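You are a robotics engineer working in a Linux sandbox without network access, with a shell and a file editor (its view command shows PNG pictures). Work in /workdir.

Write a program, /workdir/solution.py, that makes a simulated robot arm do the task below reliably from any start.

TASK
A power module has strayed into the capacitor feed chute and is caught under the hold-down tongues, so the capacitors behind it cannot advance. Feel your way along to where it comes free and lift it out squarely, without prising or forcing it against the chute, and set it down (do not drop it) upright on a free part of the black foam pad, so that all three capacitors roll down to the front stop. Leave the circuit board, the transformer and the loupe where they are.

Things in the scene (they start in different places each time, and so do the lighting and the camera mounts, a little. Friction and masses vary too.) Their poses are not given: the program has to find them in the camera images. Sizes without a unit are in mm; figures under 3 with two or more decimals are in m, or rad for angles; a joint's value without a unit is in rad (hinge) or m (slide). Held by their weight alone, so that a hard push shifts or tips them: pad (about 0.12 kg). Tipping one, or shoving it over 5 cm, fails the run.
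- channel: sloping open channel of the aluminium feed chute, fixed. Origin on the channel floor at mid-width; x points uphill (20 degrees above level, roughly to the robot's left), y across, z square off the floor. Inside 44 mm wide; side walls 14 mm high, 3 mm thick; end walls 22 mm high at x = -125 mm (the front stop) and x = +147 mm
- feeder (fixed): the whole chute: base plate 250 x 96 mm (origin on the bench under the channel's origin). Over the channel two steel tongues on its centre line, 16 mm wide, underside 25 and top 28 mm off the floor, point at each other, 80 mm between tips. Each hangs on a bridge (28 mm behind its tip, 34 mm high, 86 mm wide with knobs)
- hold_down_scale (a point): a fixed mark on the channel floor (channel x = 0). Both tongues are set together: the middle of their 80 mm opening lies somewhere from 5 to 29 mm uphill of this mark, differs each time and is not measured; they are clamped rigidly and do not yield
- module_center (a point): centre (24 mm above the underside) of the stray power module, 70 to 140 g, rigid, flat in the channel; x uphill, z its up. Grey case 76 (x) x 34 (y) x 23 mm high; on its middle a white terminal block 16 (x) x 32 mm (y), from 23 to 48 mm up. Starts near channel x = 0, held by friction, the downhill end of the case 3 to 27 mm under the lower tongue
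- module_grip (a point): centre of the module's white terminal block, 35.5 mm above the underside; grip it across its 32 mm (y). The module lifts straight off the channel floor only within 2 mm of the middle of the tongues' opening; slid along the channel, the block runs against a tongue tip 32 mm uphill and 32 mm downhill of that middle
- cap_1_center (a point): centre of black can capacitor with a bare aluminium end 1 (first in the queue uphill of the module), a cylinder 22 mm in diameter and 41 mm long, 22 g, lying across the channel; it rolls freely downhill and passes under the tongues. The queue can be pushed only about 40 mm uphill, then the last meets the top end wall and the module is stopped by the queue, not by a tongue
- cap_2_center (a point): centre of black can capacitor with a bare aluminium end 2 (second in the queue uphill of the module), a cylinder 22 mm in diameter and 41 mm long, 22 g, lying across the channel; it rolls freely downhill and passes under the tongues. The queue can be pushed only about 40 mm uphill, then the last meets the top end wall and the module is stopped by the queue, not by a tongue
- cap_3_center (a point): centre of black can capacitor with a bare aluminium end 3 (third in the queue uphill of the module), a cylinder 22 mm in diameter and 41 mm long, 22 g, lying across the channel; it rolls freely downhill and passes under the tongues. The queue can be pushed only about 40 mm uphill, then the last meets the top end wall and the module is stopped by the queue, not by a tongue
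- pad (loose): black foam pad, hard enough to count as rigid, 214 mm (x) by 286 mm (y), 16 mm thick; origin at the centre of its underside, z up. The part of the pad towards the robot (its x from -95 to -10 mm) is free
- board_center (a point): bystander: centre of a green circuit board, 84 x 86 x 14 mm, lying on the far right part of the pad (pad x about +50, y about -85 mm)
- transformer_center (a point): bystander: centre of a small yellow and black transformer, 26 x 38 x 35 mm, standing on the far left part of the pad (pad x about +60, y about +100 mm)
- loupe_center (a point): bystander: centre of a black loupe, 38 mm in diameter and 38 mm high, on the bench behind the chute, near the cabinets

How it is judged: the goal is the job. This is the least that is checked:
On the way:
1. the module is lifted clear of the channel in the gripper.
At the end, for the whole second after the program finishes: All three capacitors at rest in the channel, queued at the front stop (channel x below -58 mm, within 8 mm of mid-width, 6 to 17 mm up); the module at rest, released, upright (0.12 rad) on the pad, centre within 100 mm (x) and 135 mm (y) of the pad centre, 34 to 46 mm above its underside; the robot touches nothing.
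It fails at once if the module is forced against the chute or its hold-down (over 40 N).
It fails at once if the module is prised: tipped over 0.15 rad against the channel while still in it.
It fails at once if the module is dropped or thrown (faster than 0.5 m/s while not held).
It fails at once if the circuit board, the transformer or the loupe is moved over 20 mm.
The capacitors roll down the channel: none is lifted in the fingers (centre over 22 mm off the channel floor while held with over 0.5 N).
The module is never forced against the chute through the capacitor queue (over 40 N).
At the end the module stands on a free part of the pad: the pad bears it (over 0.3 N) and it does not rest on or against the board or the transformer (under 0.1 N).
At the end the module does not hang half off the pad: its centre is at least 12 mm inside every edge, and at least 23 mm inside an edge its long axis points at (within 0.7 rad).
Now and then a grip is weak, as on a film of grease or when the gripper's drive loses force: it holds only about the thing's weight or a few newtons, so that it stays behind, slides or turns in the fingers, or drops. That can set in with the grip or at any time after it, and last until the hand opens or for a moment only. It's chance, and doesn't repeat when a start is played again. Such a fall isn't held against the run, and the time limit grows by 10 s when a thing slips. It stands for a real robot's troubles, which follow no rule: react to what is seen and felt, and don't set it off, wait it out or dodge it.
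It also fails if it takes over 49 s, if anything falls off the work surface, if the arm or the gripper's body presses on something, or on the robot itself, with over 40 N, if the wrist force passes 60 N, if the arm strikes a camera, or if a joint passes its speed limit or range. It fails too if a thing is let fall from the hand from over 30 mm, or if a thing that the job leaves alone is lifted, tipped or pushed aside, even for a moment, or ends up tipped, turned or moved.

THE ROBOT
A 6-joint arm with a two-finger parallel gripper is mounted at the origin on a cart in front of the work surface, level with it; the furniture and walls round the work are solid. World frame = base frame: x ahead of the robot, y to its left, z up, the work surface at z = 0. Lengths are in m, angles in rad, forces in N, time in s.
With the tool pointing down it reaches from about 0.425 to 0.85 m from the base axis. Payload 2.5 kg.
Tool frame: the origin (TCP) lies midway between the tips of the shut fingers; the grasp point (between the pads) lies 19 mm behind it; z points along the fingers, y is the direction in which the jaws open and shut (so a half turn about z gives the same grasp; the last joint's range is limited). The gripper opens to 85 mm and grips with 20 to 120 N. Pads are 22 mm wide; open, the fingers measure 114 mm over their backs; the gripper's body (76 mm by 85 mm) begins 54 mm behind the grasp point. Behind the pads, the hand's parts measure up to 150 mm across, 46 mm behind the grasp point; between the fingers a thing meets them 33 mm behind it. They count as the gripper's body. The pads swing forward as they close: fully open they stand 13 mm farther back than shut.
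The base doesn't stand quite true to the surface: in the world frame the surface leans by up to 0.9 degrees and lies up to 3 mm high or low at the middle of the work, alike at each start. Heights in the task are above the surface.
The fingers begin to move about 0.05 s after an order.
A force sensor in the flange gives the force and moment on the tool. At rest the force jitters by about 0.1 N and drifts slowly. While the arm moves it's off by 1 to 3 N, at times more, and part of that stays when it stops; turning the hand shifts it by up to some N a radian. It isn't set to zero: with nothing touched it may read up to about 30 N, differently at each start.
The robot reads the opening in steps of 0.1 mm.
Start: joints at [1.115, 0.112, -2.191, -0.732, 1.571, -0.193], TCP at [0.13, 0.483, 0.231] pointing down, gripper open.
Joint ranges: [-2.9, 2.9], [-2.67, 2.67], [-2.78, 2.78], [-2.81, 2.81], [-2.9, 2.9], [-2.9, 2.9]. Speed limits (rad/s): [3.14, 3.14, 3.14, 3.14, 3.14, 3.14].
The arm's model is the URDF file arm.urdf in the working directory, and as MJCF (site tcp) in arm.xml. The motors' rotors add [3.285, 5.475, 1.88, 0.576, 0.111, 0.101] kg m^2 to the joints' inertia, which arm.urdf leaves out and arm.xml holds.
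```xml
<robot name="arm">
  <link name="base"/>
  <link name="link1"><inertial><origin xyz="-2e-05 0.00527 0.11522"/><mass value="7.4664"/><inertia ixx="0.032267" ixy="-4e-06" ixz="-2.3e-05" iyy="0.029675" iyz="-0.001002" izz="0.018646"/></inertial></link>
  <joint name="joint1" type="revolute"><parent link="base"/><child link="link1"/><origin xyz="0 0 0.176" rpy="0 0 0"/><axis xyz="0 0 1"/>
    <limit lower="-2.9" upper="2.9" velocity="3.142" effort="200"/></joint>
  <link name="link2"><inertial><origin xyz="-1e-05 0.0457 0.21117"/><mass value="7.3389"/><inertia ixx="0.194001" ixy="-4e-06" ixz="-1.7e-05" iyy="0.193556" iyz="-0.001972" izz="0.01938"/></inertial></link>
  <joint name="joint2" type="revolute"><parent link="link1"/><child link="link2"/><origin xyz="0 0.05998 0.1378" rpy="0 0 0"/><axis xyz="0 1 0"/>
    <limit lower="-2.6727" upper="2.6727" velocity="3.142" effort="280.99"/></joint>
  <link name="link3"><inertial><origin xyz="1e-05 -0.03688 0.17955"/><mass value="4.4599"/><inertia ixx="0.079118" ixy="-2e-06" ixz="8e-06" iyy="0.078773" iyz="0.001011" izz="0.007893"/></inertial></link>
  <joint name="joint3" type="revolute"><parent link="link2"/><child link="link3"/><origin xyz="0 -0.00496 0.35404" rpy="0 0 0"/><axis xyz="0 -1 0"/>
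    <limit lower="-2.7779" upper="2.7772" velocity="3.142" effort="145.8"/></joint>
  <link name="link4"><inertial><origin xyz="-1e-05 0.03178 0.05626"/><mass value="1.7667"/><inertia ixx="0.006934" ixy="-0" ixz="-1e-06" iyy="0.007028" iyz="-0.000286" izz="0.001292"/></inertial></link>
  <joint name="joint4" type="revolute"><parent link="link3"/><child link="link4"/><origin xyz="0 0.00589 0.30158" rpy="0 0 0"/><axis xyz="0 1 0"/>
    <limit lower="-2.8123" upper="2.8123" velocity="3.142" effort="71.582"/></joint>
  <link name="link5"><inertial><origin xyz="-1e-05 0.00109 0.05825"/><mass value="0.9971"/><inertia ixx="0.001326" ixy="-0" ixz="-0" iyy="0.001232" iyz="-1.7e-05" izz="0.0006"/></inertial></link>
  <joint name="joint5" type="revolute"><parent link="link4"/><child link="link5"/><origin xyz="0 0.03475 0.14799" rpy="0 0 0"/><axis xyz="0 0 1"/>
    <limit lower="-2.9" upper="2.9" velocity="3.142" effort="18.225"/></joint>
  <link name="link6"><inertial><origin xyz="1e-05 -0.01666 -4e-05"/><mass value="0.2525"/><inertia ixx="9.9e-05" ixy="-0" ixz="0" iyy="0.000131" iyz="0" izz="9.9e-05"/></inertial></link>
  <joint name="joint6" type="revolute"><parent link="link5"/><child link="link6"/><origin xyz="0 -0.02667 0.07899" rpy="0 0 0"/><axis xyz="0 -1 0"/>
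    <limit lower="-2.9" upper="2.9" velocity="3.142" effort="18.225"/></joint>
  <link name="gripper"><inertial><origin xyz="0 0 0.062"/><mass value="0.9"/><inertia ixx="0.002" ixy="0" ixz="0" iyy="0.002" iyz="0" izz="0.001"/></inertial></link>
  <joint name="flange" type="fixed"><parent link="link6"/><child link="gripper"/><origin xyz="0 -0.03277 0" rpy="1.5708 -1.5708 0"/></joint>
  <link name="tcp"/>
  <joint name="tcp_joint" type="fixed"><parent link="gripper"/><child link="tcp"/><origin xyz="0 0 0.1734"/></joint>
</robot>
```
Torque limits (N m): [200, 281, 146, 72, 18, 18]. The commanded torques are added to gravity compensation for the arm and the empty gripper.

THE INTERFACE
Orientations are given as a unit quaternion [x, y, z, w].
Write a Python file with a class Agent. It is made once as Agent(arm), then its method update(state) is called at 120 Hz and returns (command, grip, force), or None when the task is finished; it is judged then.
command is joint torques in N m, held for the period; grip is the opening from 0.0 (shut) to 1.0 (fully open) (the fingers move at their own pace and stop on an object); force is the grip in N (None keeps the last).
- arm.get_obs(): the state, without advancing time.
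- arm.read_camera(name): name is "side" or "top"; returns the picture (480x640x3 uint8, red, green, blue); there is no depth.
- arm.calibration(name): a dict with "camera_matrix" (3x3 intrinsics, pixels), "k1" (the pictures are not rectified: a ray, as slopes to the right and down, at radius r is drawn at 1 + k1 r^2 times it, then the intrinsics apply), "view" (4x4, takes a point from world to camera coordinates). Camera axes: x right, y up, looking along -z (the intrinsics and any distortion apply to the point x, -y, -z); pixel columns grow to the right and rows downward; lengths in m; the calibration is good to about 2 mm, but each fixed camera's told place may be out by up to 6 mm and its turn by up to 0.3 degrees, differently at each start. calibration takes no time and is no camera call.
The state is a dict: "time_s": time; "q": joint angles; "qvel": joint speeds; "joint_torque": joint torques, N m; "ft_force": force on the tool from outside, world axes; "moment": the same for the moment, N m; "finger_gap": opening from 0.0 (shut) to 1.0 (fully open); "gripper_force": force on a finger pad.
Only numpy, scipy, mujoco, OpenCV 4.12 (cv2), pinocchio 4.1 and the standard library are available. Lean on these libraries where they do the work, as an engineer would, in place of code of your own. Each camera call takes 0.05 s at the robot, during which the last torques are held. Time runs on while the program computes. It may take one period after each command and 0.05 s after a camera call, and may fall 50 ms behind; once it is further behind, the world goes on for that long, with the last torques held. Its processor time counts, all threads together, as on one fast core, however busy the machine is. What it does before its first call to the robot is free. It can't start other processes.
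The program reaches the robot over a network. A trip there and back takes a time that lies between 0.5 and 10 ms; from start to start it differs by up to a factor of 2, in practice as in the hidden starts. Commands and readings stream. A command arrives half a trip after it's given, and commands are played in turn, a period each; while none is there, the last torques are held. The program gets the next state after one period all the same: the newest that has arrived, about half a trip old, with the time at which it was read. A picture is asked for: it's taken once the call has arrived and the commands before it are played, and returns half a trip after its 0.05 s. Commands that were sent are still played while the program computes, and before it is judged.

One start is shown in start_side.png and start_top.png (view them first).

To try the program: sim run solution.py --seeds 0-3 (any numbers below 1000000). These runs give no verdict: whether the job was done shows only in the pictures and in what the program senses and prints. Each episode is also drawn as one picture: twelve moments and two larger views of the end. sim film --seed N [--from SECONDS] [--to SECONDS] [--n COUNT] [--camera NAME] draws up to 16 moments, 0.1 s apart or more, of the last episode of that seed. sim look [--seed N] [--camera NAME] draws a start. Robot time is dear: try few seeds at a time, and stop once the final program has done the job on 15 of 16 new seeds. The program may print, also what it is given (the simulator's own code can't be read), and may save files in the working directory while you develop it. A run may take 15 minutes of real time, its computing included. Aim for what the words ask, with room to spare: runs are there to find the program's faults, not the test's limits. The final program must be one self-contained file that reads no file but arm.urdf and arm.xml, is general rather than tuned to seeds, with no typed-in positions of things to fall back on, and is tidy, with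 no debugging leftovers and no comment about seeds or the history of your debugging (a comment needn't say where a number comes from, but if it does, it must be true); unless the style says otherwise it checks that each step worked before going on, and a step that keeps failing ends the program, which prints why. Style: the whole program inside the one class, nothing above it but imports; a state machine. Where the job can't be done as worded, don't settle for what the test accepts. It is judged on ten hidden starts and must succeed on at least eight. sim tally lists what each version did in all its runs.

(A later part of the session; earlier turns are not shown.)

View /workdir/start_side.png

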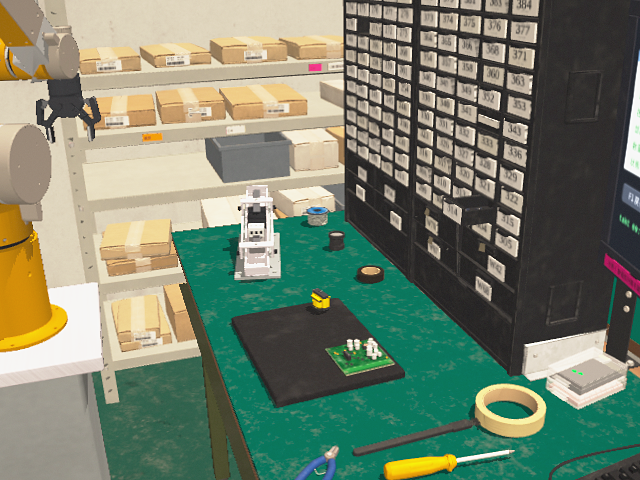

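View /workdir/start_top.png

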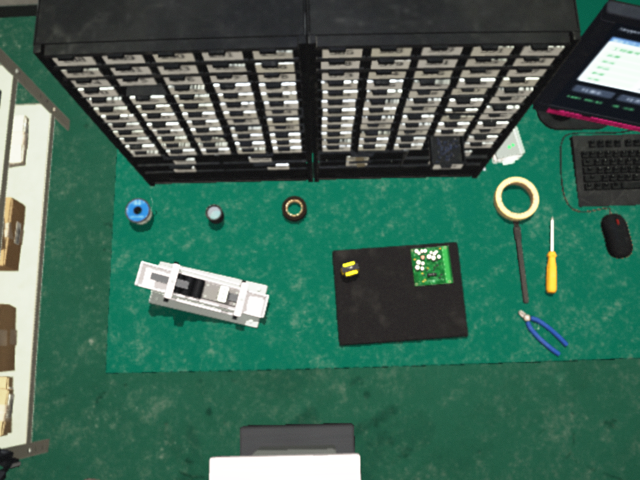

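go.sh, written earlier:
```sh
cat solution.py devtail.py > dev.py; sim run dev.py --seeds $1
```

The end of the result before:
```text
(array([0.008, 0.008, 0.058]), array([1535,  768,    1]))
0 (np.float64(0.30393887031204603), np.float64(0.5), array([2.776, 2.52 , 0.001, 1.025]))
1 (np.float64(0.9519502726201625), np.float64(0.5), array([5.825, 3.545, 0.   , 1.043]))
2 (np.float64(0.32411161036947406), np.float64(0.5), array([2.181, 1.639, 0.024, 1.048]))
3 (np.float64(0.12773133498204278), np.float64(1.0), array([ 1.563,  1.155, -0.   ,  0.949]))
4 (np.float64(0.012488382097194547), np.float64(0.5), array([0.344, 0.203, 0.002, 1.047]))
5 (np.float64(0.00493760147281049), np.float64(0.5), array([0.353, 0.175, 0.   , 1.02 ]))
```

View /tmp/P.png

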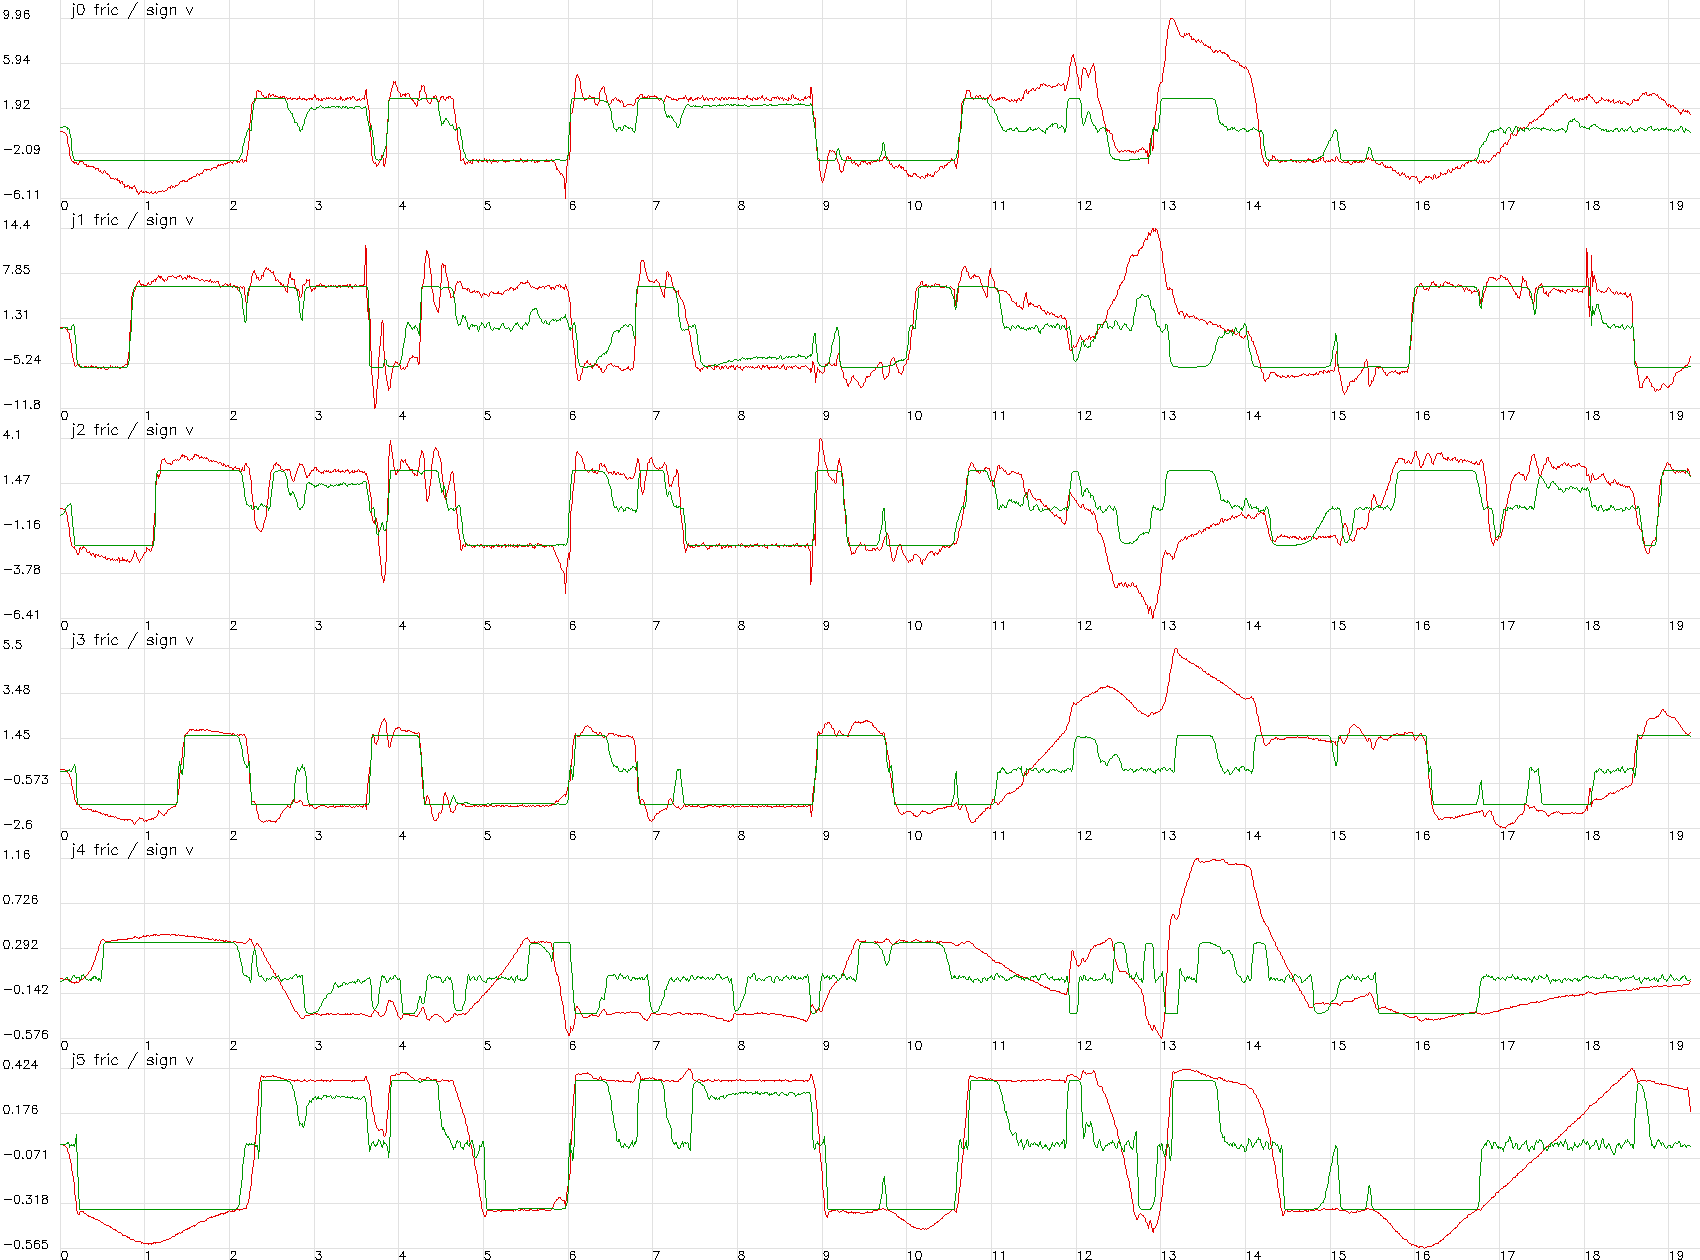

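```bash
cd /workdir; python - <<'E'
from plot import *
D,L,G=load('logs/540_107.pkl');s=pickle.load(open('data/s0.pkl','rb'))
T=[]
for t,n,im in D['pics'][1:]:
    d=im[...,0].astype(int)-s[n][0][...,0]
    T.append(np.hstack([im[...,::-1],np.dstack([np.clip(d*3,0,255)]*3).astype(np.uint8)]))
cv2.imwrite('/tmp/A.png',np.vstack(T))
E
python plot.py logs/540_107.pkl 14.2 19.2
```

View /tmp/A.png

View /tmp/P.png

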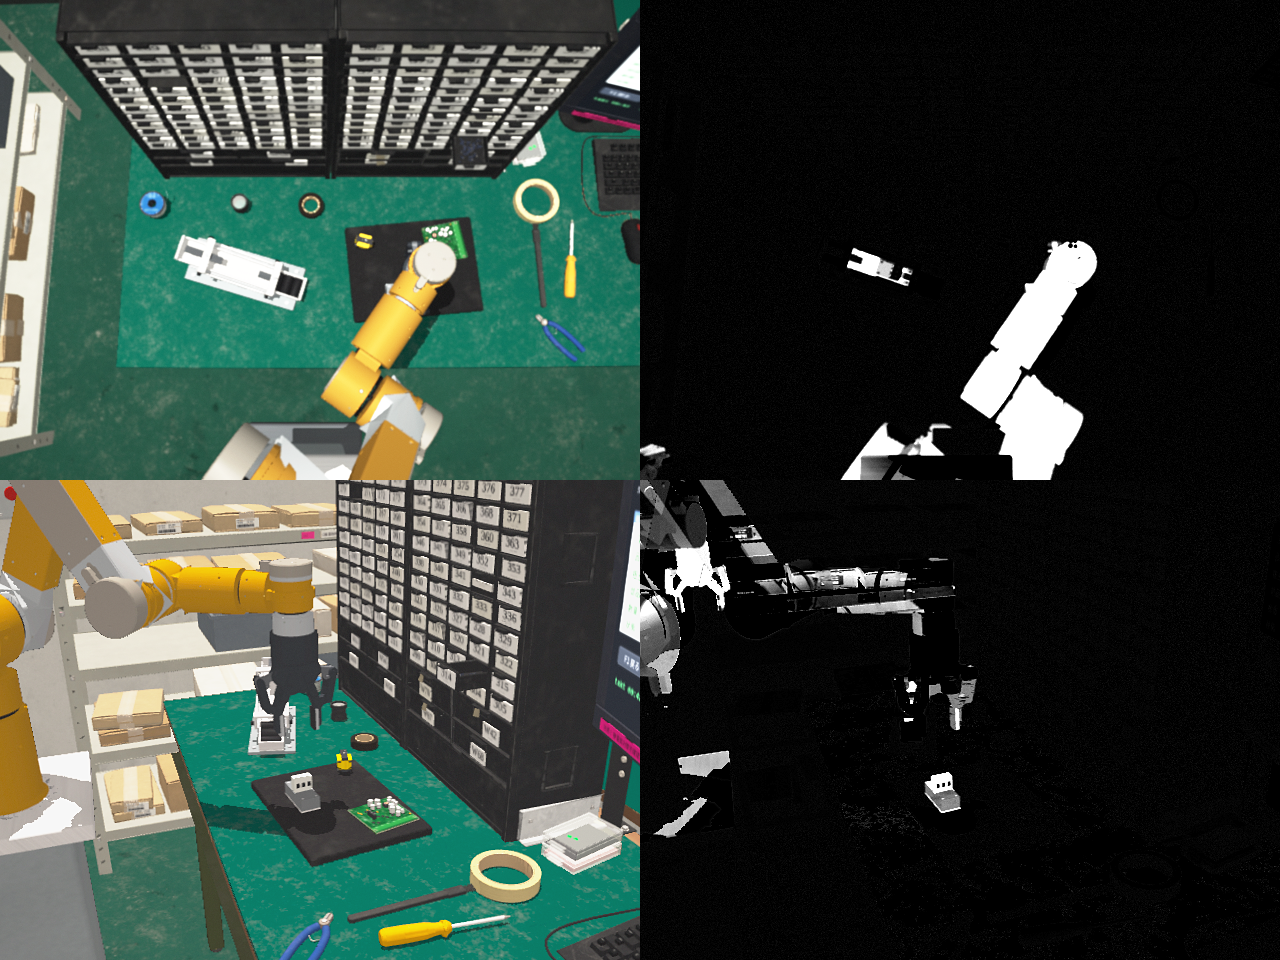

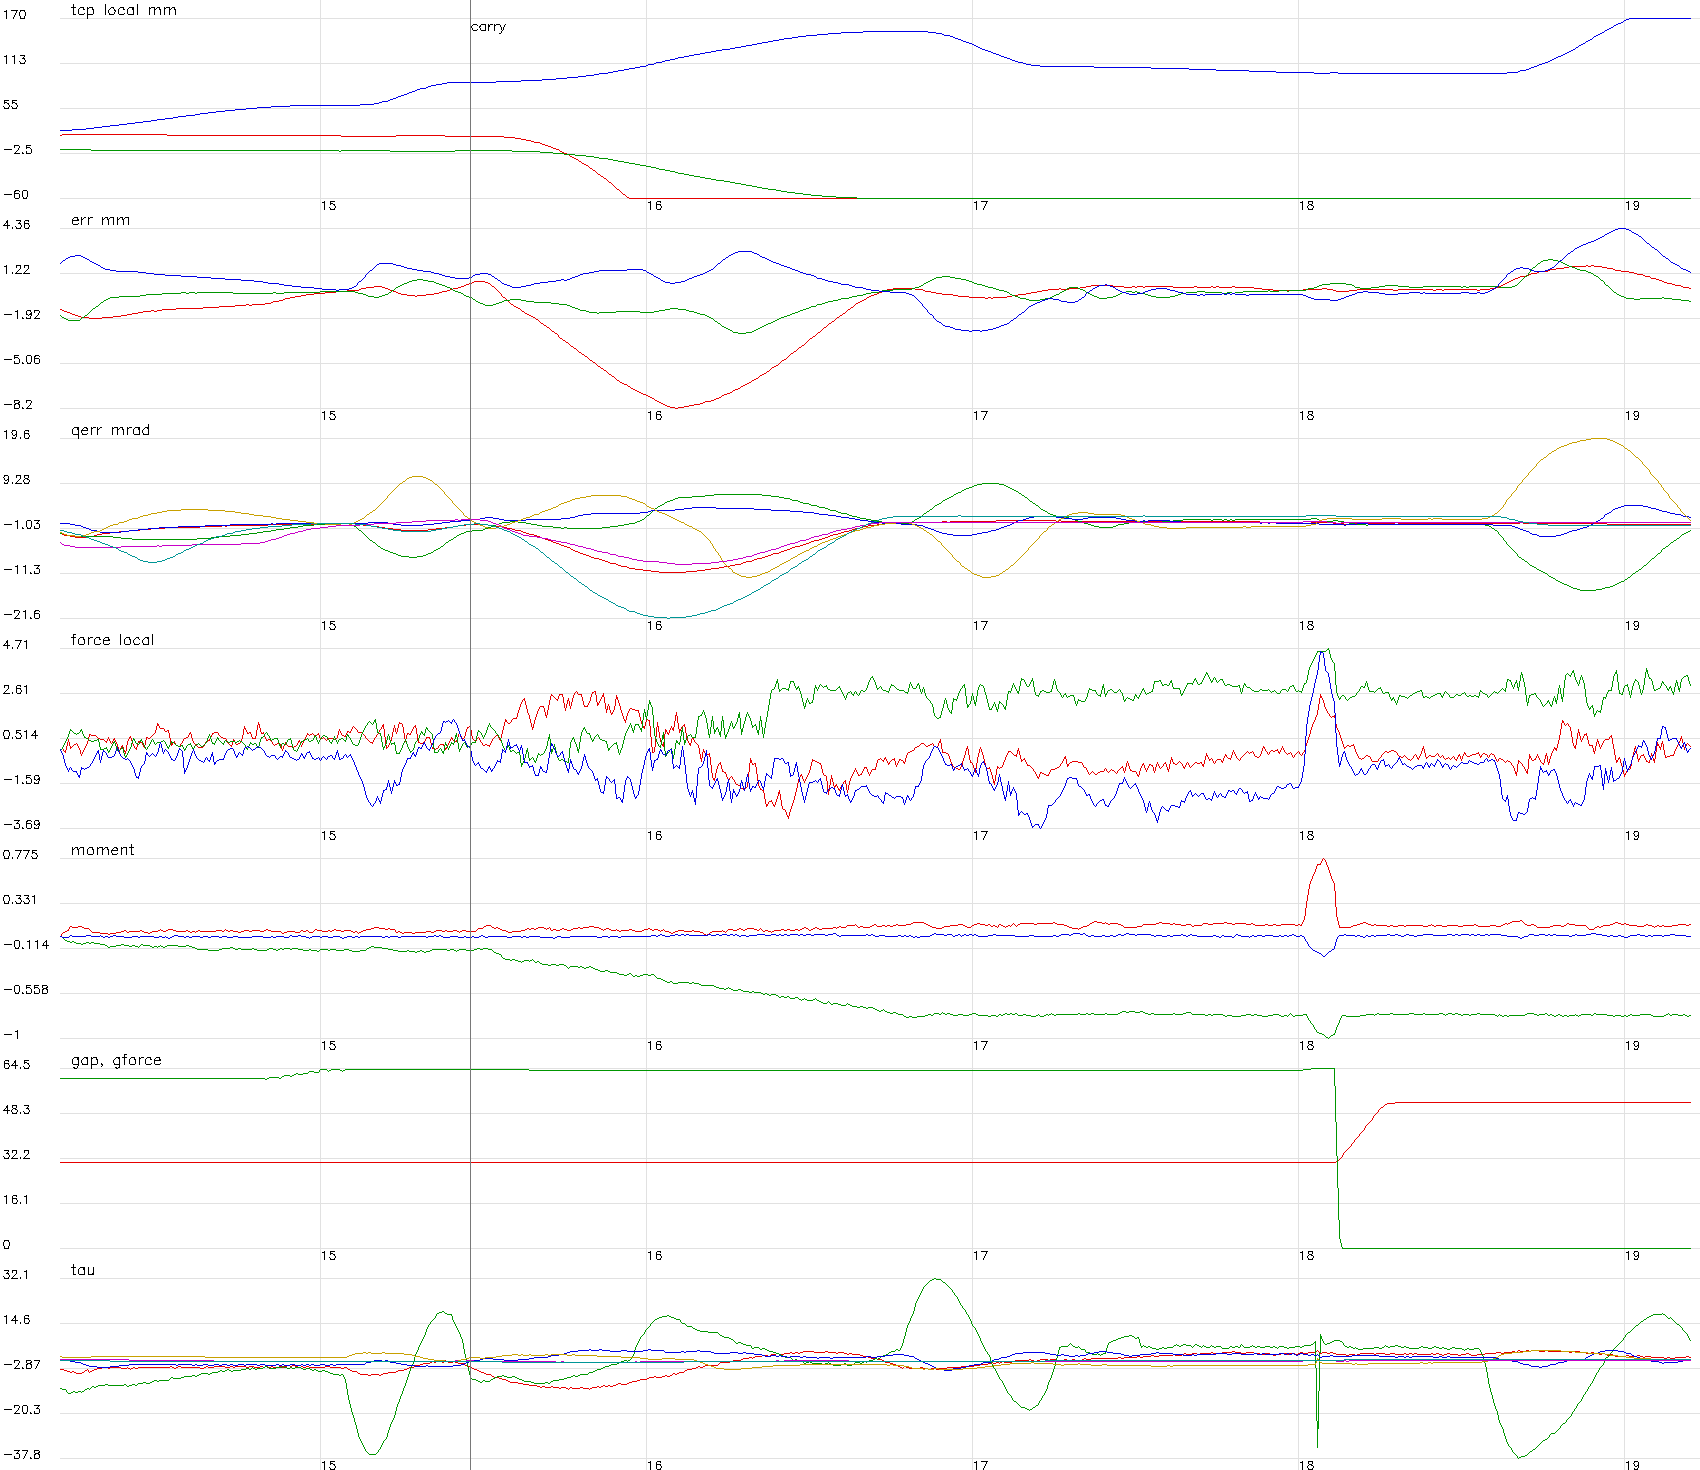

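```bash
cd /workdir; cat > solution.py <<'E'
import itertools

import cv2
import mujoco
import numpy as np
from scipy.optimize import least_squares
from scipy.spatial.transform import Rotation


class Agent:
    """Frees the power module from the feed chute and stands it on the foam pad.

    A state machine. Each state is a generator method that yields once per control
    period and returns the name of the next state:

        look -> survey -> grip -> find_stop -> centre -> lift -> carry -> set_down -> inspect

    A step that goes wrong leads to inspect (by way of put_back while the module is still
    in the channel). That state finds the module again and goes on with grip (it is in the
    channel), pick_up (it is somewhere else) or done (the job is finished).
    """

    DT = 1 / 120
    UP = np.array([0.0, 0.0, 1.0])

    # Chute, in the channel's frame; the bridges are measured from the middle of the opening.
    SLOPE = np.radians(20)
    CHANNEL_HEIGHT = 0.0574
    CHANNEL_HALF_WIDTH = 0.025
    FRONT_STOP = -0.125
    BRIDGE_NEAR, BRIDGE_FAR, BRIDGE_TOP = 0.068, 0.082, 0.034
    STOP_TO_MIDDLE = 0.032
    QUEUE_LENGTH = 0.066

    # Module and pad.
    CASE_HALF_LENGTH, CASE_TOP = 0.038, 0.023
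    BLOCK_WIDTH, BLOCK_TOP = 0.032, 0.048
    PAD_TOP = 0.016
    PAD_SPOT = (-0.052, 0.030)

    # Hand.
    FULL_GAP, WORK_GAP = 0.085, 0.052
    FINGER_HALF_WIDTH = 0.011
    GRIP_HEIGHT = 0.026
    FIRM_GRIP, LIGHT_GRIP = 60.0, 20.0
    MAX_GRIPS = 4

    # Arm: joint friction, servo gains per unit inertia, and the force that stops a free move.
    DRY_FRICTION = np.array([2.8, 5.8, 2.2, 1.55, 0.34, 0.35])
    VISCOUS_FRICTION = np.array([2.5, 3.5, 1.6, 1.15, 0.2, 0.18])
    KP, KD, KI = 600.0, 38.0, 2400.0
    COLLISION_FORCE = 25.0

    class Failure(Exception):
        """Something that the program cannot put right."""

    class Setback(Exception):
        """A step that did not work, with the state that recovers from it."""

        def __init__(self, reason, remedy):
            super().__init__(reason)
            self.remedy = remedy

    def __init__(self, arm):
        self.arm = arm
        self.model = mujoco.MjModel.from_xml_path("arm.xml")
        self.model.opt.gravity[:] = 0
        self.data = mujoco.MjData(self.model)
        self.cameras = {name: arm.calibration(name) for name in ("top", "side")}
        self.gap_order, self.force_order = self.FULL_GAP, self.FIRM_GRIP
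        self.holding = False
        self.grips = 0
        self.q_ref = None
        self.qvel_ref = np.zeros(6)
        self.integral = np.zeros(6)
        self.state = "look"
        self.step = self.look()

    def update(self, obs):
        self.sense(obs)
        while True:
            try:
                if self.holding and self.gap < self.BLOCK_WIDTH - 0.008:
                    self.holding = False
                    raise self.Setback("the module has slipped out of the fingers", "inspect")
                next(self.step)
                return self.servo(), self.gap_order / self.FULL_GAP, self.force_order
            except StopIteration as end:
                self.state = end.value
            except self.Setback as setback:
                print(f"Setback in state '{self.state}': {setback}.")
                self.state = setback.remedy
            except self.Failure as failure:
                print(f"Gave up in state '{self.state}': {failure}.")
                return None
            if self.state == "done":
                return None
            self.step = getattr(self, self.state)()

    # ------------------------------------------------------------------ states

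    def look(self):
        """Find the chute, the module and the pad while the arm is out of the picture."""
        self.first_pictures = {name: self.arm.read_camera(name) for name in self.cameras}
        picture = self.first_pictures["top"]
        self.find_chute(picture)
        self.find_pad(picture)
        self.module_x = self.find_module_in_channel(picture)
        if self.module_x is None:
            raise self.Failure("the module is not to be seen in the channel")
        aside = Rotation.from_euler("z", -0.3).as_matrix()
        self.parking = aside @ self.tcp, aside @ self.tool
        yield
        return "survey"

    def survey(self):
        """Take the camera's error out of the chute's position by touching it along each axis."""
        x, y, z = self.axes.T
        bridge = self.middle + (self.BRIDGE_NEAR + self.BRIDGE_FAR) / 2
        self.gap_order = self.WORK_GAP
        yield from self.move(self.at(bridge, 0, 0.09), self.tool_for(self.axes), arc=True)

        yield from self.move(self.at(bridge, 0, self.BRIDGE_TOP + 0.012))
        yield from self.touch_chute(-z, self.BRIDGE_TOP - self.swing(self.WORK_GAP), "the top of the bridge")

        beside_bridge = self.middle + self.BRIDGE_FAR + self.FINGER_HALF_WIDTH
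        yield from self.move(self.at(bridge, 0, 0.038))
        yield from self.move(self.at(beside_bridge + 0.016, 0, 0.038))
        yield from self.move(self.at(beside_bridge + 0.016, 0, 0.024))
        yield from self.touch_chute(-x, beside_bridge, "the face of the bridge")

        top_end = 0.140
        yield from self.move(self.at(top_end, 0, 0.026))
        yield from self.open_hand(self.FULL_GAP)
        yield from self.move(self.at(top_end, 0, -0.004))
        yield from self.touch_chute(y, self.FULL_GAP / 2 - self.CHANNEL_HALF_WIDTH, "the side wall")
        yield from self.move(self.at(top_end, 0, 0))
        yield from self.move(self.at(top_end, 0, self.BLOCK_TOP + 0.012))
        return "grip"

    def grip(self):
        """Take the terminal block, with the hand square to the channel."""
        self.gap_order = self.WORK_GAP
        above = self.at(self.module_x, 0, self.BLOCK_TOP + 0.012)
        if np.linalg.norm(above - self.goal) > 0.2:
            yield from self.move(above + 0.03 * self.axes[:, 2], self.tool_for(self.axes), arc=True)
        yield from self.move(above)
        yield from self.take_block(self.at(self.module_x, 0, self.GRIP_HEIGHT))
        return "find_stop"

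    def find_stop(self):
        """Slide the module downhill until its block meets the tip of the lower tongue."""
        x, _, z = self.axes.T
        yield from self.slide(0.0007 * z + 0.004 * x, "put_back")
        expected = self.middle - self.STOP_TO_MIDDLE
        reach = self.local(self.tcp)[0] - expected + 0.003
        if not (yield from self.feel(-x, reach, speed=0.008, force=7.0, in_channel=True)):
            raise self.Setback("no firm stop at the tongue, so the grip slips", "put_back")
        self.stop_x = self.local(self.tcp)[0]
        if self.stop_x > expected + 0.004:
            raise self.Setback("the module stuck short of the tongue", "put_back")
        return "centre"

    def centre(self):
        """Slide the module from the stop to the middle of the opening."""
        x = self.axes[:, 0]
        yield from self.move(self.goal + x * (self.stop_x + 0.002 - self.local(self.goal)[0]))
        yield from self.slide(x * (self.STOP_TO_MIDDLE - 0.002), "put_back")
        yield from self.wait(0.15)
        if abs(self.local(self.tcp)[0] - self.stop_x - self.STOP_TO_MIDDLE) > 0.001:
            raise self.Setback("the module did not reach the middle of the opening", "put_back")
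        return "lift"

    def lift(self):
        """Lift square off the floor, slowly until the case is between the tongue tips."""
        z = self.axes[:, 2]
        if (yield from self.feel(z, 0.005, speed=0.02, force=5.0, settle=0)):
            raise self.Setback("the module is still under a tongue", "put_back")
        if not (yield from self.try_move(self.goal + 0.058 * z, force=12.0)):
            raise self.Setback("the module caught on its way out", "put_back")
        return "carry"

    def put_back(self):
        """Lower the module to the channel floor and let go of it there."""
        here = self.local(self.tcp)
        self.goal = self.tcp
        yield from self.feel(-self.axes[:, 2], here[2] - self.GRIP_HEIGHT + 0.001)
        yield from self.release()
        return "inspect"

    def carry(self):
        """Bring the module over the free part of the pad and turn it upright."""
        spot = self.pad_origin + self.camera_error + self.pad_axes @ [*self.PAD_SPOT, self.PAD_TOP]
        self.standing = spot + self.GRIP_HEIGHT * self.UP
        lengthwise = self.pad_axes @ Rotation.from_euler("z", np.pi / 2).as_matrix()
        yield from self.move(self.standing + 0.05 * self.UP, self.tool_for(lengthwise))
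        return "set_down"

    def set_down(self):
        """Lower the module until the pad bears it, allowing for its having slid in the fingers."""
        if (yield from self.try_move(self.standing + 0.012 * self.UP, force=6.0, speed=0.05)):
            if not (yield from self.feel(-self.UP, 0.021, settle=0.05)):
                print("The pad was not felt: the module has slid up in the fingers.")
        yield from self.release()
        return "inspect"

    def inspect(self):
        """Draw the arm out of the picture, see where things are, and decide what is left to do."""
        yield from self.open_hand(self.WORK_GAP)
        yield from self.move(self.goal - 0.06 * self.goal_tool[:, 2])
        position, tool = self.parking
        if self.goal[2] < 0.16:
            yield from self.move(np.r_[self.goal[:2], 0.17])
        yield from self.move(position, tool, arc=True)
        yield from self.wait(0.1)
        pictures = {name: self.arm.read_camera(name) for name in self.cameras}
        self.module_x = self.find_module_in_channel(pictures["top"])
        if self.module_x is not None:
            return "grip"
        self.module_origin, self.module_axes = self.find_loose_module(pictures)
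        if self.module_axes[2, 2] < 0.9:
            raise self.Failure("the module has fallen over")
        if not self.stands_on_free_pad():
            return "pick_up"
        if not self.queue_is_at_front_stop(pictures["top"]):
            raise self.Failure("the module is on the pad, but the capacitors have not all rolled down")
        print("The module stands on the pad and the capacitors are at the front stop.")
        return "done"

    def pick_up(self):
        """Take the module from where it has landed."""
        grasp = self.module_origin + self.camera_error + self.GRIP_HEIGHT * self.UP
        self.gap_order = self.WORK_GAP
        yield from self.move(np.r_[grasp[:2], 0.17], self.tool_for(self.module_axes), arc=True)
        yield from self.move(grasp + 0.035 * self.UP)
        yield from self.take_block(grasp)
        yield from self.move(np.r_[grasp[:2], self.GRIP_HEIGHT + 0.075])
        return "carry"

    # -------------------------------------------------- steps shared by states

    def touch_chute(self, direction, expected, what):
        """Touch the chute and shift its frame so that the contact has the expected coordinate."""
        if not (yield from self.feel(direction, 0.034)):
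            raise self.Failure(f"{what} was not felt where the camera showed it")
        axis = direction * np.sum(direction @ self.axes)
        self.camera_error = self.camera_error + axis * ((self.tcp - self.at(0, 0, 0)) @ axis - expected)

    def take_block(self, grasp):
        self.grips += 1
        if self.grips > self.MAX_GRIPS:
            raise self.Failure(f"the module is not on the pad after {self.MAX_GRIPS} grips")
        if not (yield from self.try_move(grasp, force=8.0, speed=0.06)):
            raise self.Setback("the fingers met something on the way to the block", "inspect")
        yield from self.wait(0.15)
        self.unloaded = self.force
        self.force_order = self.FIRM_GRIP
        yield from self.ramp_gap(self.BLOCK_WIDTH - 0.004, 0.35)
        self.gap_order = 0.0
        yield from self.wait(0.2)
        if abs(self.gap - self.BLOCK_WIDTH) > 0.004:
            raise self.Setback("the fingers did not close on the block", "inspect")
        self.holding = True

    def release(self):
        """Ease the grip off, so that a module that sits askew settles instead of falling."""
        self.holding = False
        self.force_order = self.LIGHT_GRIP
        self.gap_order = self.gap - 0.001
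        yield from self.ramp_gap(self.BLOCK_WIDTH + 0.003, 0.4)
        yield from self.open_hand(self.WORK_GAP)

    def open_hand(self, gap):
        self.gap_order = gap
        for _ in self.wait(1.0):
            if self.gap > gap - 0.001:
                return
            yield
        raise self.Failure("the hand does not open")

    def ramp_gap(self, gap, seconds):
        for self.gap_order in np.linspace(self.gap_order, gap, round(seconds / self.DT)):
            yield

    # ------------------------------------------------------------------ motion

    def wait(self, seconds):
        for _ in range(round(seconds / self.DT)):
            yield

    def ease(self, length, speed, angle=0.0):
        """Minimum-jerk progress from 0 to 1, one value per period."""
        duration = max(length / speed, angle / 0.9, 2.3 * np.sqrt(length), 0.2)
        t = np.linspace(0, 1, round(duration / self.DT) + 1)[1:]
        return t ** 3 * (10 - 15 * t + 6 * t * t)

    def try_move(self, position, tool=None, force=COLLISION_FORCE, speed=0.3, arc=False):
        """Move straight, or in an arc round the base. False if stopped by the given force."""
        start, start_tool, zero = self.goal, self.goal_tool, self.force
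        ends = np.array([start, position])
        radii, bearings = np.hypot(ends[:, 0], ends[:, 1]), np.arctan2(ends[:, 1], ends[:, 0])
        turn = np.zeros(3) if tool is None else Rotation.from_matrix(tool @ start_tool.T).as_rotvec()
        for s in self.ease(np.linalg.norm(position - start), speed, np.linalg.norm(turn)):
            share = np.array([1 - s, s])
            self.goal = share @ ends
            if arc:
                self.goal[:2] = (share @ radii) * np.array([np.cos(share @ bearings), np.sin(share @ bearings)])
            self.goal_tool = Rotation.from_rotvec(s * turn).as_matrix() @ start_tool
            yield
            if np.linalg.norm(self.force - zero) > force:
                return False
        return True

    def move(self, position, tool=None, arc=False):
        if not (yield from self.try_move(position, tool, arc=arc)):
            raise self.Failure("the hand ran into something")

    def feel(self, direction, reach, speed=0.015, force=5.0, settle=0.12, in_channel=False):
        """Creep along a direction. True on meeting the given force within reach."""
        yield from self.wait(settle)
        start, pace = self.tcp, 0.0
        zero = self.unloaded if in_channel else self.force
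        for _ in self.wait(reach / speed + 1.0):
            if (self.tcp - start) @ direction > reach:
                break
            pace = min(speed, pace + 0.15 * self.DT)
            self.goal = self.goal + pace * self.DT * direction
            if in_channel:
                self.give_way()
            yield
            if (zero - self.force) @ direction > force:
                return True
        return False

    def slide(self, shift, remedy):
        """Shift the held module in the channel, giving way to its floor, walls and tongues."""
        for part in np.diff(np.r_[0, self.ease(np.linalg.norm(shift), 0.04)]):
            self.goal = self.goal + part * shift
            self.give_way()
            yield
            if np.linalg.norm(self.force - self.unloaded) > 18.0:
                raise self.Setback("the module jams in the channel", remedy)

    def give_way(self):
        across = self.axes[:, 1:]
        load = (self.force - self.unloaded) @ across
        self.goal = self.goal + across @ (load - np.clip(load, -2.5, 2.5)) * 0.0006 * self.DT

    def at(self, *point):
        """A point of the channel's frame in world coordinates."""
        return self.seen_origin + self.camera_error + self.axes @ point

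    def local(self, point):
        return (point - self.at(0, 0, 0)) @ self.axes

    def swing(self, gap):
        """How far the fingertips stand behind the TCP at an opening."""
        return 0.013 * (gap / self.FULL_GAP) ** 3

    def tool_for(self, axes):
        """The nearer of the two tool orientations that point down a frame's z and close along its y."""
        return max(axes * [1, -1, -1], axes * [-1, 1, -1], key=lambda tool: tool[:, 1] @ self.goal_tool[:, 1])

    # ----------------------------------------------------------------- control

    def kinematics(self, q):
        self.data.qpos[:] = q
        mujoco.mj_kinematics(self.model, self.data)
        mujoco.mj_comPos(self.model, self.data)
        site = self.data.site("tcp")
        jacobian = np.zeros((6, 6))
        mujoco.mj_jacSite(self.model, self.data, jacobian[:3], jacobian[3:], site.id)
        return site.xpos.copy(), site.xmat.reshape(3, 3).copy(), jacobian

    def sense(self, obs):
        self.obs = obs
        self.tcp, self.tool, _ = self.kinematics(obs["q"])
        self.gap = obs["finger_gap"] * self.FULL_GAP
        if self.q_ref is None:
            self.q_ref, self.force = np.array(obs["q"]), np.array(obs["ft_force"])
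            self.goal, self.goal_tool = self.tcp, self.tool
        self.force = self.force + 0.5 * (obs["ft_force"] - self.force)

    def servo(self):
        """One step of inverse kinematics towards the goal, then computed-torque joint control."""
        position, tool, jacobian = self.kinematics(self.q_ref)
        error = np.r_[self.goal - position, Rotation.from_matrix(self.goal_tool @ tool.T).as_rotvec()]
        qvel = np.clip(np.linalg.solve(jacobian, error) / self.DT, -2.5, 2.5)
        qacc = np.clip((qvel - self.qvel_ref) / self.DT, -8, 8)
        lag = self.q_ref - self.DT * self.qvel_ref - self.obs["q"]
        speed_lag = self.qvel_ref - self.obs["qvel"]
        self.q_ref, self.qvel_ref = self.q_ref + qvel * self.DT, qvel

        self.data.qpos[:], self.data.qvel[:] = self.obs["q"], qvel
        self.data.qacc[:] = qacc + self.KP * lag + self.KD * speed_lag
        mujoco.mj_inverse(self.model, self.data)
        inertial_lag = np.zeros(6)
        mujoco.mj_mulM(self.model, self.data, inertial_lag, lag)
        self.integral = np.clip(self.integral + self.KI * inertial_lag * self.DT,
                                -self.DRY_FRICTION, self.DRY_FRICTION)
        friction = 0.9 * self.DRY_FRICTION * np.tanh(qvel / 0.003) + self.VISCOUS_FRICTION * qvel
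        return self.data.qfrc_inverse + self.integral + friction

    # ------------------------------------------------------------------ vision

    def project(self, camera, points):
        cal = self.cameras[camera]
        seen = points @ cal["view"][:3, :3].T + cal["view"][:3, 3]
        slopes = seen[..., :2] * [1, -1] / -seen[..., 2:]
        slopes = slopes * (1 + cal["k1"] * (slopes ** 2).sum(-1, keepdims=True))
        return slopes * np.diag(cal["camera_matrix"])[:2] + cal["camera_matrix"][:2, 2]

    def unproject(self, pixels, height):
        """Where pixels of the top camera lie on a level plane."""
        cal = self.cameras["top"]
        slopes = cv2.undistortPoints(np.asarray(pixels, float).reshape(-1, 1, 2), cal["camera_matrix"],
                                     np.array([cal["k1"], 0, 0, 0]))[:, 0]
        pose = np.linalg.inv(cal["view"])
        rays = np.c_[slopes * [1, -1], -np.ones(len(slopes))] @ pose[:3, :3].T
        return pose[:3, 3] + rays * ((height - pose[2, 3]) / rays[:, 2:])

    @staticmethod
    def box(x, y, z):
        return np.array(list(itertools.product(x, y, z)))

    def outline_distance(self, camera, boxes, pixels):
        """Signed distance of pixels from the outline of a set of boxes."""
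        distances = []
        for corners in self.project(camera, boxes):
            hull = corners[cv2.convexHull(corners.astype(np.float32), returnPoints=False)[:, 0]]
            normals = (np.roll(hull, -1, 0) - hull)[:, ::-1] * [1, -1]
            normals /= np.linalg.norm(normals, axis=1, keepdims=True)
            distances.append((pixels @ normals.T - (hull * normals).sum(1)).max(1))
        return np.min(distances, 0)

    @staticmethod
    def not_green(picture):
        red, green = picture[..., 0].astype(np.float32), picture[..., 1].astype(np.float32)
        return (green - red) / (green + red + 10) < 0.2

    @staticmethod
    def outlines(mask):
        contours, links = cv2.findContours(mask.astype(np.uint8), cv2.RETR_CCOMP, cv2.CHAIN_APPROX_NONE)
        return [contour[:, 0].astype(float) for i, contour in enumerate(contours)
                if len(contour) > 35 and links[0, i, 3] < 0]

    def oblongs(self, mask, height, length, width, tolerance):
        """Outline, centre and bearing of the top view's blobs of about a given size, best first."""
        found = []
        for outline in self.outlines(mask):
            centre, sides, angle = cv2.minAreaRect(self.unproject(outline, height)[:, :2].astype(np.float32))
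            yaw = (np.radians(angle) + (np.pi / 2 if sides[1] > sides[0] else 0)) % np.pi
            misfit = abs(max(sides) / length - 1) + abs(min(sides) / width - 1)
            if misfit < tolerance and 0.35 < np.hypot(*centre) < 0.9:
                found.append((misfit, outline, np.array(centre), yaw))
        return [blob[1:] for blob in sorted(found, key=lambda blob: blob[0])]

    def chute_boxes(self, x, y, yaw, middle=0.017):
        plate = self.box((-0.116, 0.134), (-0.048, 0.048), (0, 0.005))
        sloping = np.array([
            self.box((-0.128, 0.150), (-0.025, 0.025), (-0.003, 0.014)),
            self.box((-0.128, -0.125), (-0.025, 0.025), (0, 0.022)),
            self.box((0.147, 0.150), (-0.025, 0.025), (0, 0.022)),
            self.box((-0.080, 0.110), (-0.035, 0.035), (-0.003, 0.003)),
            *(self.box((middle + side * self.BRIDGE_NEAR, middle + side * self.BRIDGE_FAR),
                       (-0.0365, 0.0365), (0.004, self.BRIDGE_TOP)) for side in (-1, 1))])
        sloping = sloping @ Rotation.from_euler("y", -self.SLOPE).as_matrix().T + self.CHANNEL_HEIGHT * self.UP
        return np.concatenate([plate[None], sloping]) @ Rotation.from_euler("z", yaw).as_matrix().T + [x, y, 0]

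    def find_chute(self, picture):
        """Fit the chute's outline, then read the tongues' setting from the upper bridge's edge."""
        fits = [least_squares(lambda pose: self.outline_distance("top", self.chute_boxes(*pose), outline) - 0.2,
                              [*centre, yaw], x_scale=[0.001, 0.001, 0.01], loss="soft_l1", f_scale=0.5, ftol=1e-4)
                for outline, centre, yaw in self.oblongs(self.not_green(picture), 0.04, 0.29, 0.105, 0.5)]
        fit = min(fits, key=lambda fit: np.mean(np.abs(fit.fun)), default=None)
        if fit is None or np.median(np.abs(fit.fun)) > 1.0:
            raise self.Failure("the chute is not to be seen")
        self.seen_origin, self.camera_error = np.r_[fit.x[:2], self.CHANNEL_HEIGHT], np.zeros(3)
        self.axes = Rotation.from_euler("ZY", [fit.x[2], -self.SLOPE]).as_matrix()
        self.middle = self.capacitor_run(picture, self.BRIDGE_TOP)[1] - self.BRIDGE_NEAR
        if not 0.0 < self.middle < 0.034:
            raise self.Failure("the hold-down is not to be seen")

    def capacitor_run(self, picture, z):
        """Both ends (channel x, read at height z) of the longest black stretch beside the tongues."""
        xs, ys = np.arange(-0.130, 0.147, 0.0005), np.r_[-0.015:-0.011:3j, 0.011:0.015:3j]
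        points = np.stack(np.broadcast_arrays(xs, ys[:, None], z), -1)
        pixels = self.project("top", points @ self.axes.T + self.seen_origin).astype(np.float32)
        light = cv2.remap(cv2.cvtColor(picture, cv2.COLOR_RGB2GRAY), pixels, None, cv2.INTER_LINEAR).mean(0)
        dark = light <= np.percentile(light, [5, 60]).mean()
        runs = np.flatnonzero(np.diff(np.r_[0, dark, 0])).reshape(-1, 2)
        first, last = max(runs, key=lambda run: run[1] - run[0])
        glare = 0.0013
        return xs[first] - glare, xs[last - 1] + glare

    def find_module_in_channel(self, picture):
        """The module's channel x while it holds the queue back, else None."""
        start, end = self.capacitor_run(picture, self.CASE_TOP)
        module_x = start - self.CASE_HALF_LENGTH
        holds_queue = abs(end - self.middle - self.BRIDGE_NEAR) < 0.008
        in_range = abs(module_x - self.middle) < self.STOP_TO_MIDDLE + 0.006
        return max(module_x, self.middle - self.STOP_TO_MIDDLE) if holds_queue and in_range else None

    def queue_is_at_front_stop(self, picture):
        """The capacitors fill the channel from the front stop, as far as the lower bridge shows."""
        start, end = self.capacitor_run(picture, 0.018)
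        visible_end = min(self.FRONT_STOP + self.QUEUE_LENGTH, self.middle - self.BRIDGE_FAR)
        return abs(start - self.FRONT_STOP) < 0.008 and abs(end - visible_end) < 0.010

    def find_pad(self, picture):
        black = (self.not_green(picture) & (picture.max(2) < 130)).astype(np.uint8)
        found = self.oblongs(cv2.morphologyEx(black, cv2.MORPH_OPEN, np.ones((5, 5))), self.PAD_TOP, 0.286, 0.214, 0.15)
        if not found:
            raise self.Failure("the pad is not to be seen")
        _, centre, yaw = found[0]
        self.pad_origin = np.r_[centre, 0]
        self.pad_axes = Rotation.from_euler("z", yaw - np.pi / 2).as_matrix()

    def on_pad(self, point):
        return ((point - self.pad_origin) @ self.pad_axes)[..., :2]

    def module_boxes(self, origin, axes):
        return origin + np.array([self.box((-0.038, 0.038), (-0.017, 0.017), (0, self.CASE_TOP)),
                                  self.box((-0.008, 0.008), (-0.016, 0.016), (self.CASE_TOP, self.BLOCK_TOP))]) @ axes.T

    def stands_on_free_pad(self):
        corners = self.on_pad(self.module_boxes(self.module_origin, self.module_axes)[0])
        return np.all((corners > [-0.100, -0.135]) & (corners < [-0.005, 0.135]))

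    def find_loose_module(self, pictures):
        """Pose of the module on the bench or the pad: the bright thing that was not there at first."""
        new = {name: cv2.subtract(picture[..., 0], self.first_pictures[name][..., 0]) > 30
               for name, picture in pictures.items()}
        best = None
        for outline, centre, yaw in self.oblongs(new["top"], 0.03, 0.076, 0.042, 0.7):
            if np.all(np.abs(self.local(np.r_[centre, self.CHANNEL_HEIGHT])[:2]) < [0.13, 0.04]):
                continue
            floor = self.PAD_TOP if np.all(np.abs(self.on_pad(np.r_[centre, 0])) < [0.107, 0.143]) else 0.0
            aim = self.project("side", np.r_[centre, floor + 0.02])
            side = min(self.outlines(new["side"]), key=lambda line: np.linalg.norm(line.mean(0) - aim), default=None)
            if side is None:
                continue
            for roll in (0, np.pi / 2, -np.pi / 2):
                def pose(p):
                    axes = Rotation.from_euler("ZX", [p[2], roll]).as_matrix()
                    return np.r_[p[:2], floor - self.module_boxes(0, axes)[..., 2].min()], axes

                def misfit(p):
                    boxes = self.module_boxes(*pose(p))
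                    return np.r_[self.outline_distance("top", boxes, outline) - 0.5,
                                 self.outline_distance("side", boxes, side + p[3:]), 0.2 * p[3:]]

                start = np.r_[centre, yaw, 0, 0]
                start[:2] -= 0.02 * pose(start)[1][:2, 2]
                fit = least_squares(misfit, start, x_scale=[0.002, 0.002, 0.05, 1, 1], loss="soft_l1", ftol=1e-3)
                error = np.mean(np.abs(fit.fun))
                print('   fit', roll, fit.x, error)
                if best is None or error < best[0]:
                    best = error, pose(fit.x)
        if best is None or best[0] > 1.2:
            raise self.Failure("the module is not to be seen lying free")
        return best[1]
E
sed -i "s/^            print(name)/            print(name, s.camera_error*1e3, 'mid %.1f stop err %.1f'%(s.middle*1e3, 1e3*(getattr(s,'stop_x',0)-s.middle+.032)), s.on_pad(getattr(s,'module_origin',np.zeros(3))))/" devtail.py
sed -i "s/o=D\['v'\]\['origin'\]/o=D['v']['seen_origin']+D['v']['camera_error']/" plot.py; sed -i 's/a.origin/a.seen_origin/;s/a.pad_centre,round(a.pad_yaw,3)/a.pad_origin/' tv.py; python tv.py && sh go.sh 1-2
```

```text
0 [0.5404 0.1073 0.0574] 1.274 18.8 -13.2 -32.0 [ 0.5497 -0.2562  0.    ] 0.126
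1 [0.5238 0.1826 0.0574] 1.835 18.3 -13.7 -32.0 [ 0.5074 -0.2821  0.    ] 0.101
2 [0.4972 0.0994 0.0574] 1.617 23.3 -8.7 -32.0 [ 0.497  -0.2949  0.    ] 0.095
3 [0.5149 0.1119 0.0574] 1.321 12.8 -19.2 -32.0 [ 0.5368 -0.2681  0.    ] 0.094
4 [0.5521 0.1316 0.0574] 1.31 25.8 -5.8 -31.6 [ 0.5249 -0.2907  0.    ] 0.107
5 [0.5474 0.1601 0.0574] 1.435 5.8 -25.3 -31.1 [ 0.4917 -0.2924  0.    ] 0.175
6 [0.5297 0.1128 0.0574] 1.495 21.8 -9.8 -31.6 [ 0.5601 -0.2779  0.    ] 0.106
7 [0.5367 0.1709 0.0574] 1.406 24.8 -7.2 -32.0 [ 0.5133 -0.2579  0.    ] 0.096
8 [0.5145 0.1772 0.0574] 1.738 7.8 -23.3 -31.1 [ 0.5495 -0.2944  0.    ] 0.096
9 [0.5609 0.111  0.0574] 1.729 5.8 -25.3 -31.1 [ 0.5466 -0.2537  0.    ] 0.098
(array([0.1301, 0.4828, 0.2311]), array([[ 0.2598,  0.9657, -0.0003],
       [ 0.9657, -0.2598, -0.0001],
       [-0.0002, -0.0002, -1.    ]]))
seed 1: ran (22.97 s)
  peaks (forces smoothed over 0.04 s; joint_speed as a share of its limit): {'wrist_N': 7.11, 'joint_speed': 0.59}
  printed:
    [0.00] look
    [0.11] survey
    [8.75] grip
    [10.92] find_stop
    [12.11] centre
    [13.21] lift
    [14.07] carry
    [15.58] set_down
    [17.86] inspect
       fit 0 [ 0.4567 -0.2515  1.5262 -5.2338 -1.7329] 0.45002740999637153
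       fit 1.5707963267948966 [ 0.443  -0.2507  1.5791 -5.3528 -2.6631] 1.9017942078981787
       fit -1.5707963267948966 [ 0.4691 -0.2517  1.4676 -8.5095 -2.008 ] 1.823149666002691
    The module stands on the pad and the capacitors are at the front stop.
    [21.47] done
    logs/524_183.pkl [ 2.6765 -8.1336  4.894 ] mid 18.3 stop err -0.3 [-0.0518  0.0288]
seed 2: ran (31.47 s, 0.06 s of it while the program computed)
  peaks (forces smoothed over 0.04 s; joint_speed as a share of its limit): {'wrist_N': 7.31, 'joint_speed': 0.54}
  printed:
    [0.00] look
    [0.11] survey
    [9.31] grip
    [11.49] find_stop
    Setback in state 'find_stop': no firm stop at the tongue, so the grip slips.
    [12.73] put_back
    [13.61] inspect
    [16.23] grip
    [19.52] find_stop
    [20.77] centre
    [21.88] lift
    [22.75] carry
    [24.07] set_down
    [26.37] inspect
       fit 0 [ 0.4917 -0.2324  1.3421  3.1941  3.4696] 1.4081539878555118
       fit 1.5707963267948966 [ 0.4786 -0.2286  1.3332  3.8185  2.9615] 1.906093797745949
       fit -1.5707963267948966 [ 0.5032 -0.2348  1.3302  1.4664  3.2983] 1.9242053155911887
    Gave up in state 'inspect': the module is not to be seen lying free.
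    logs/515_112.pkl [-6.2471 -3.1149  4.0597] mid 12.8 stop err -0.0 [-0.5757  0.1689]
seed 1 drawn, picture: /workdir/pics/film_13_1.png
seed 2 drawn, picture: /workdir/pics/film_13_2.png
2 run
```

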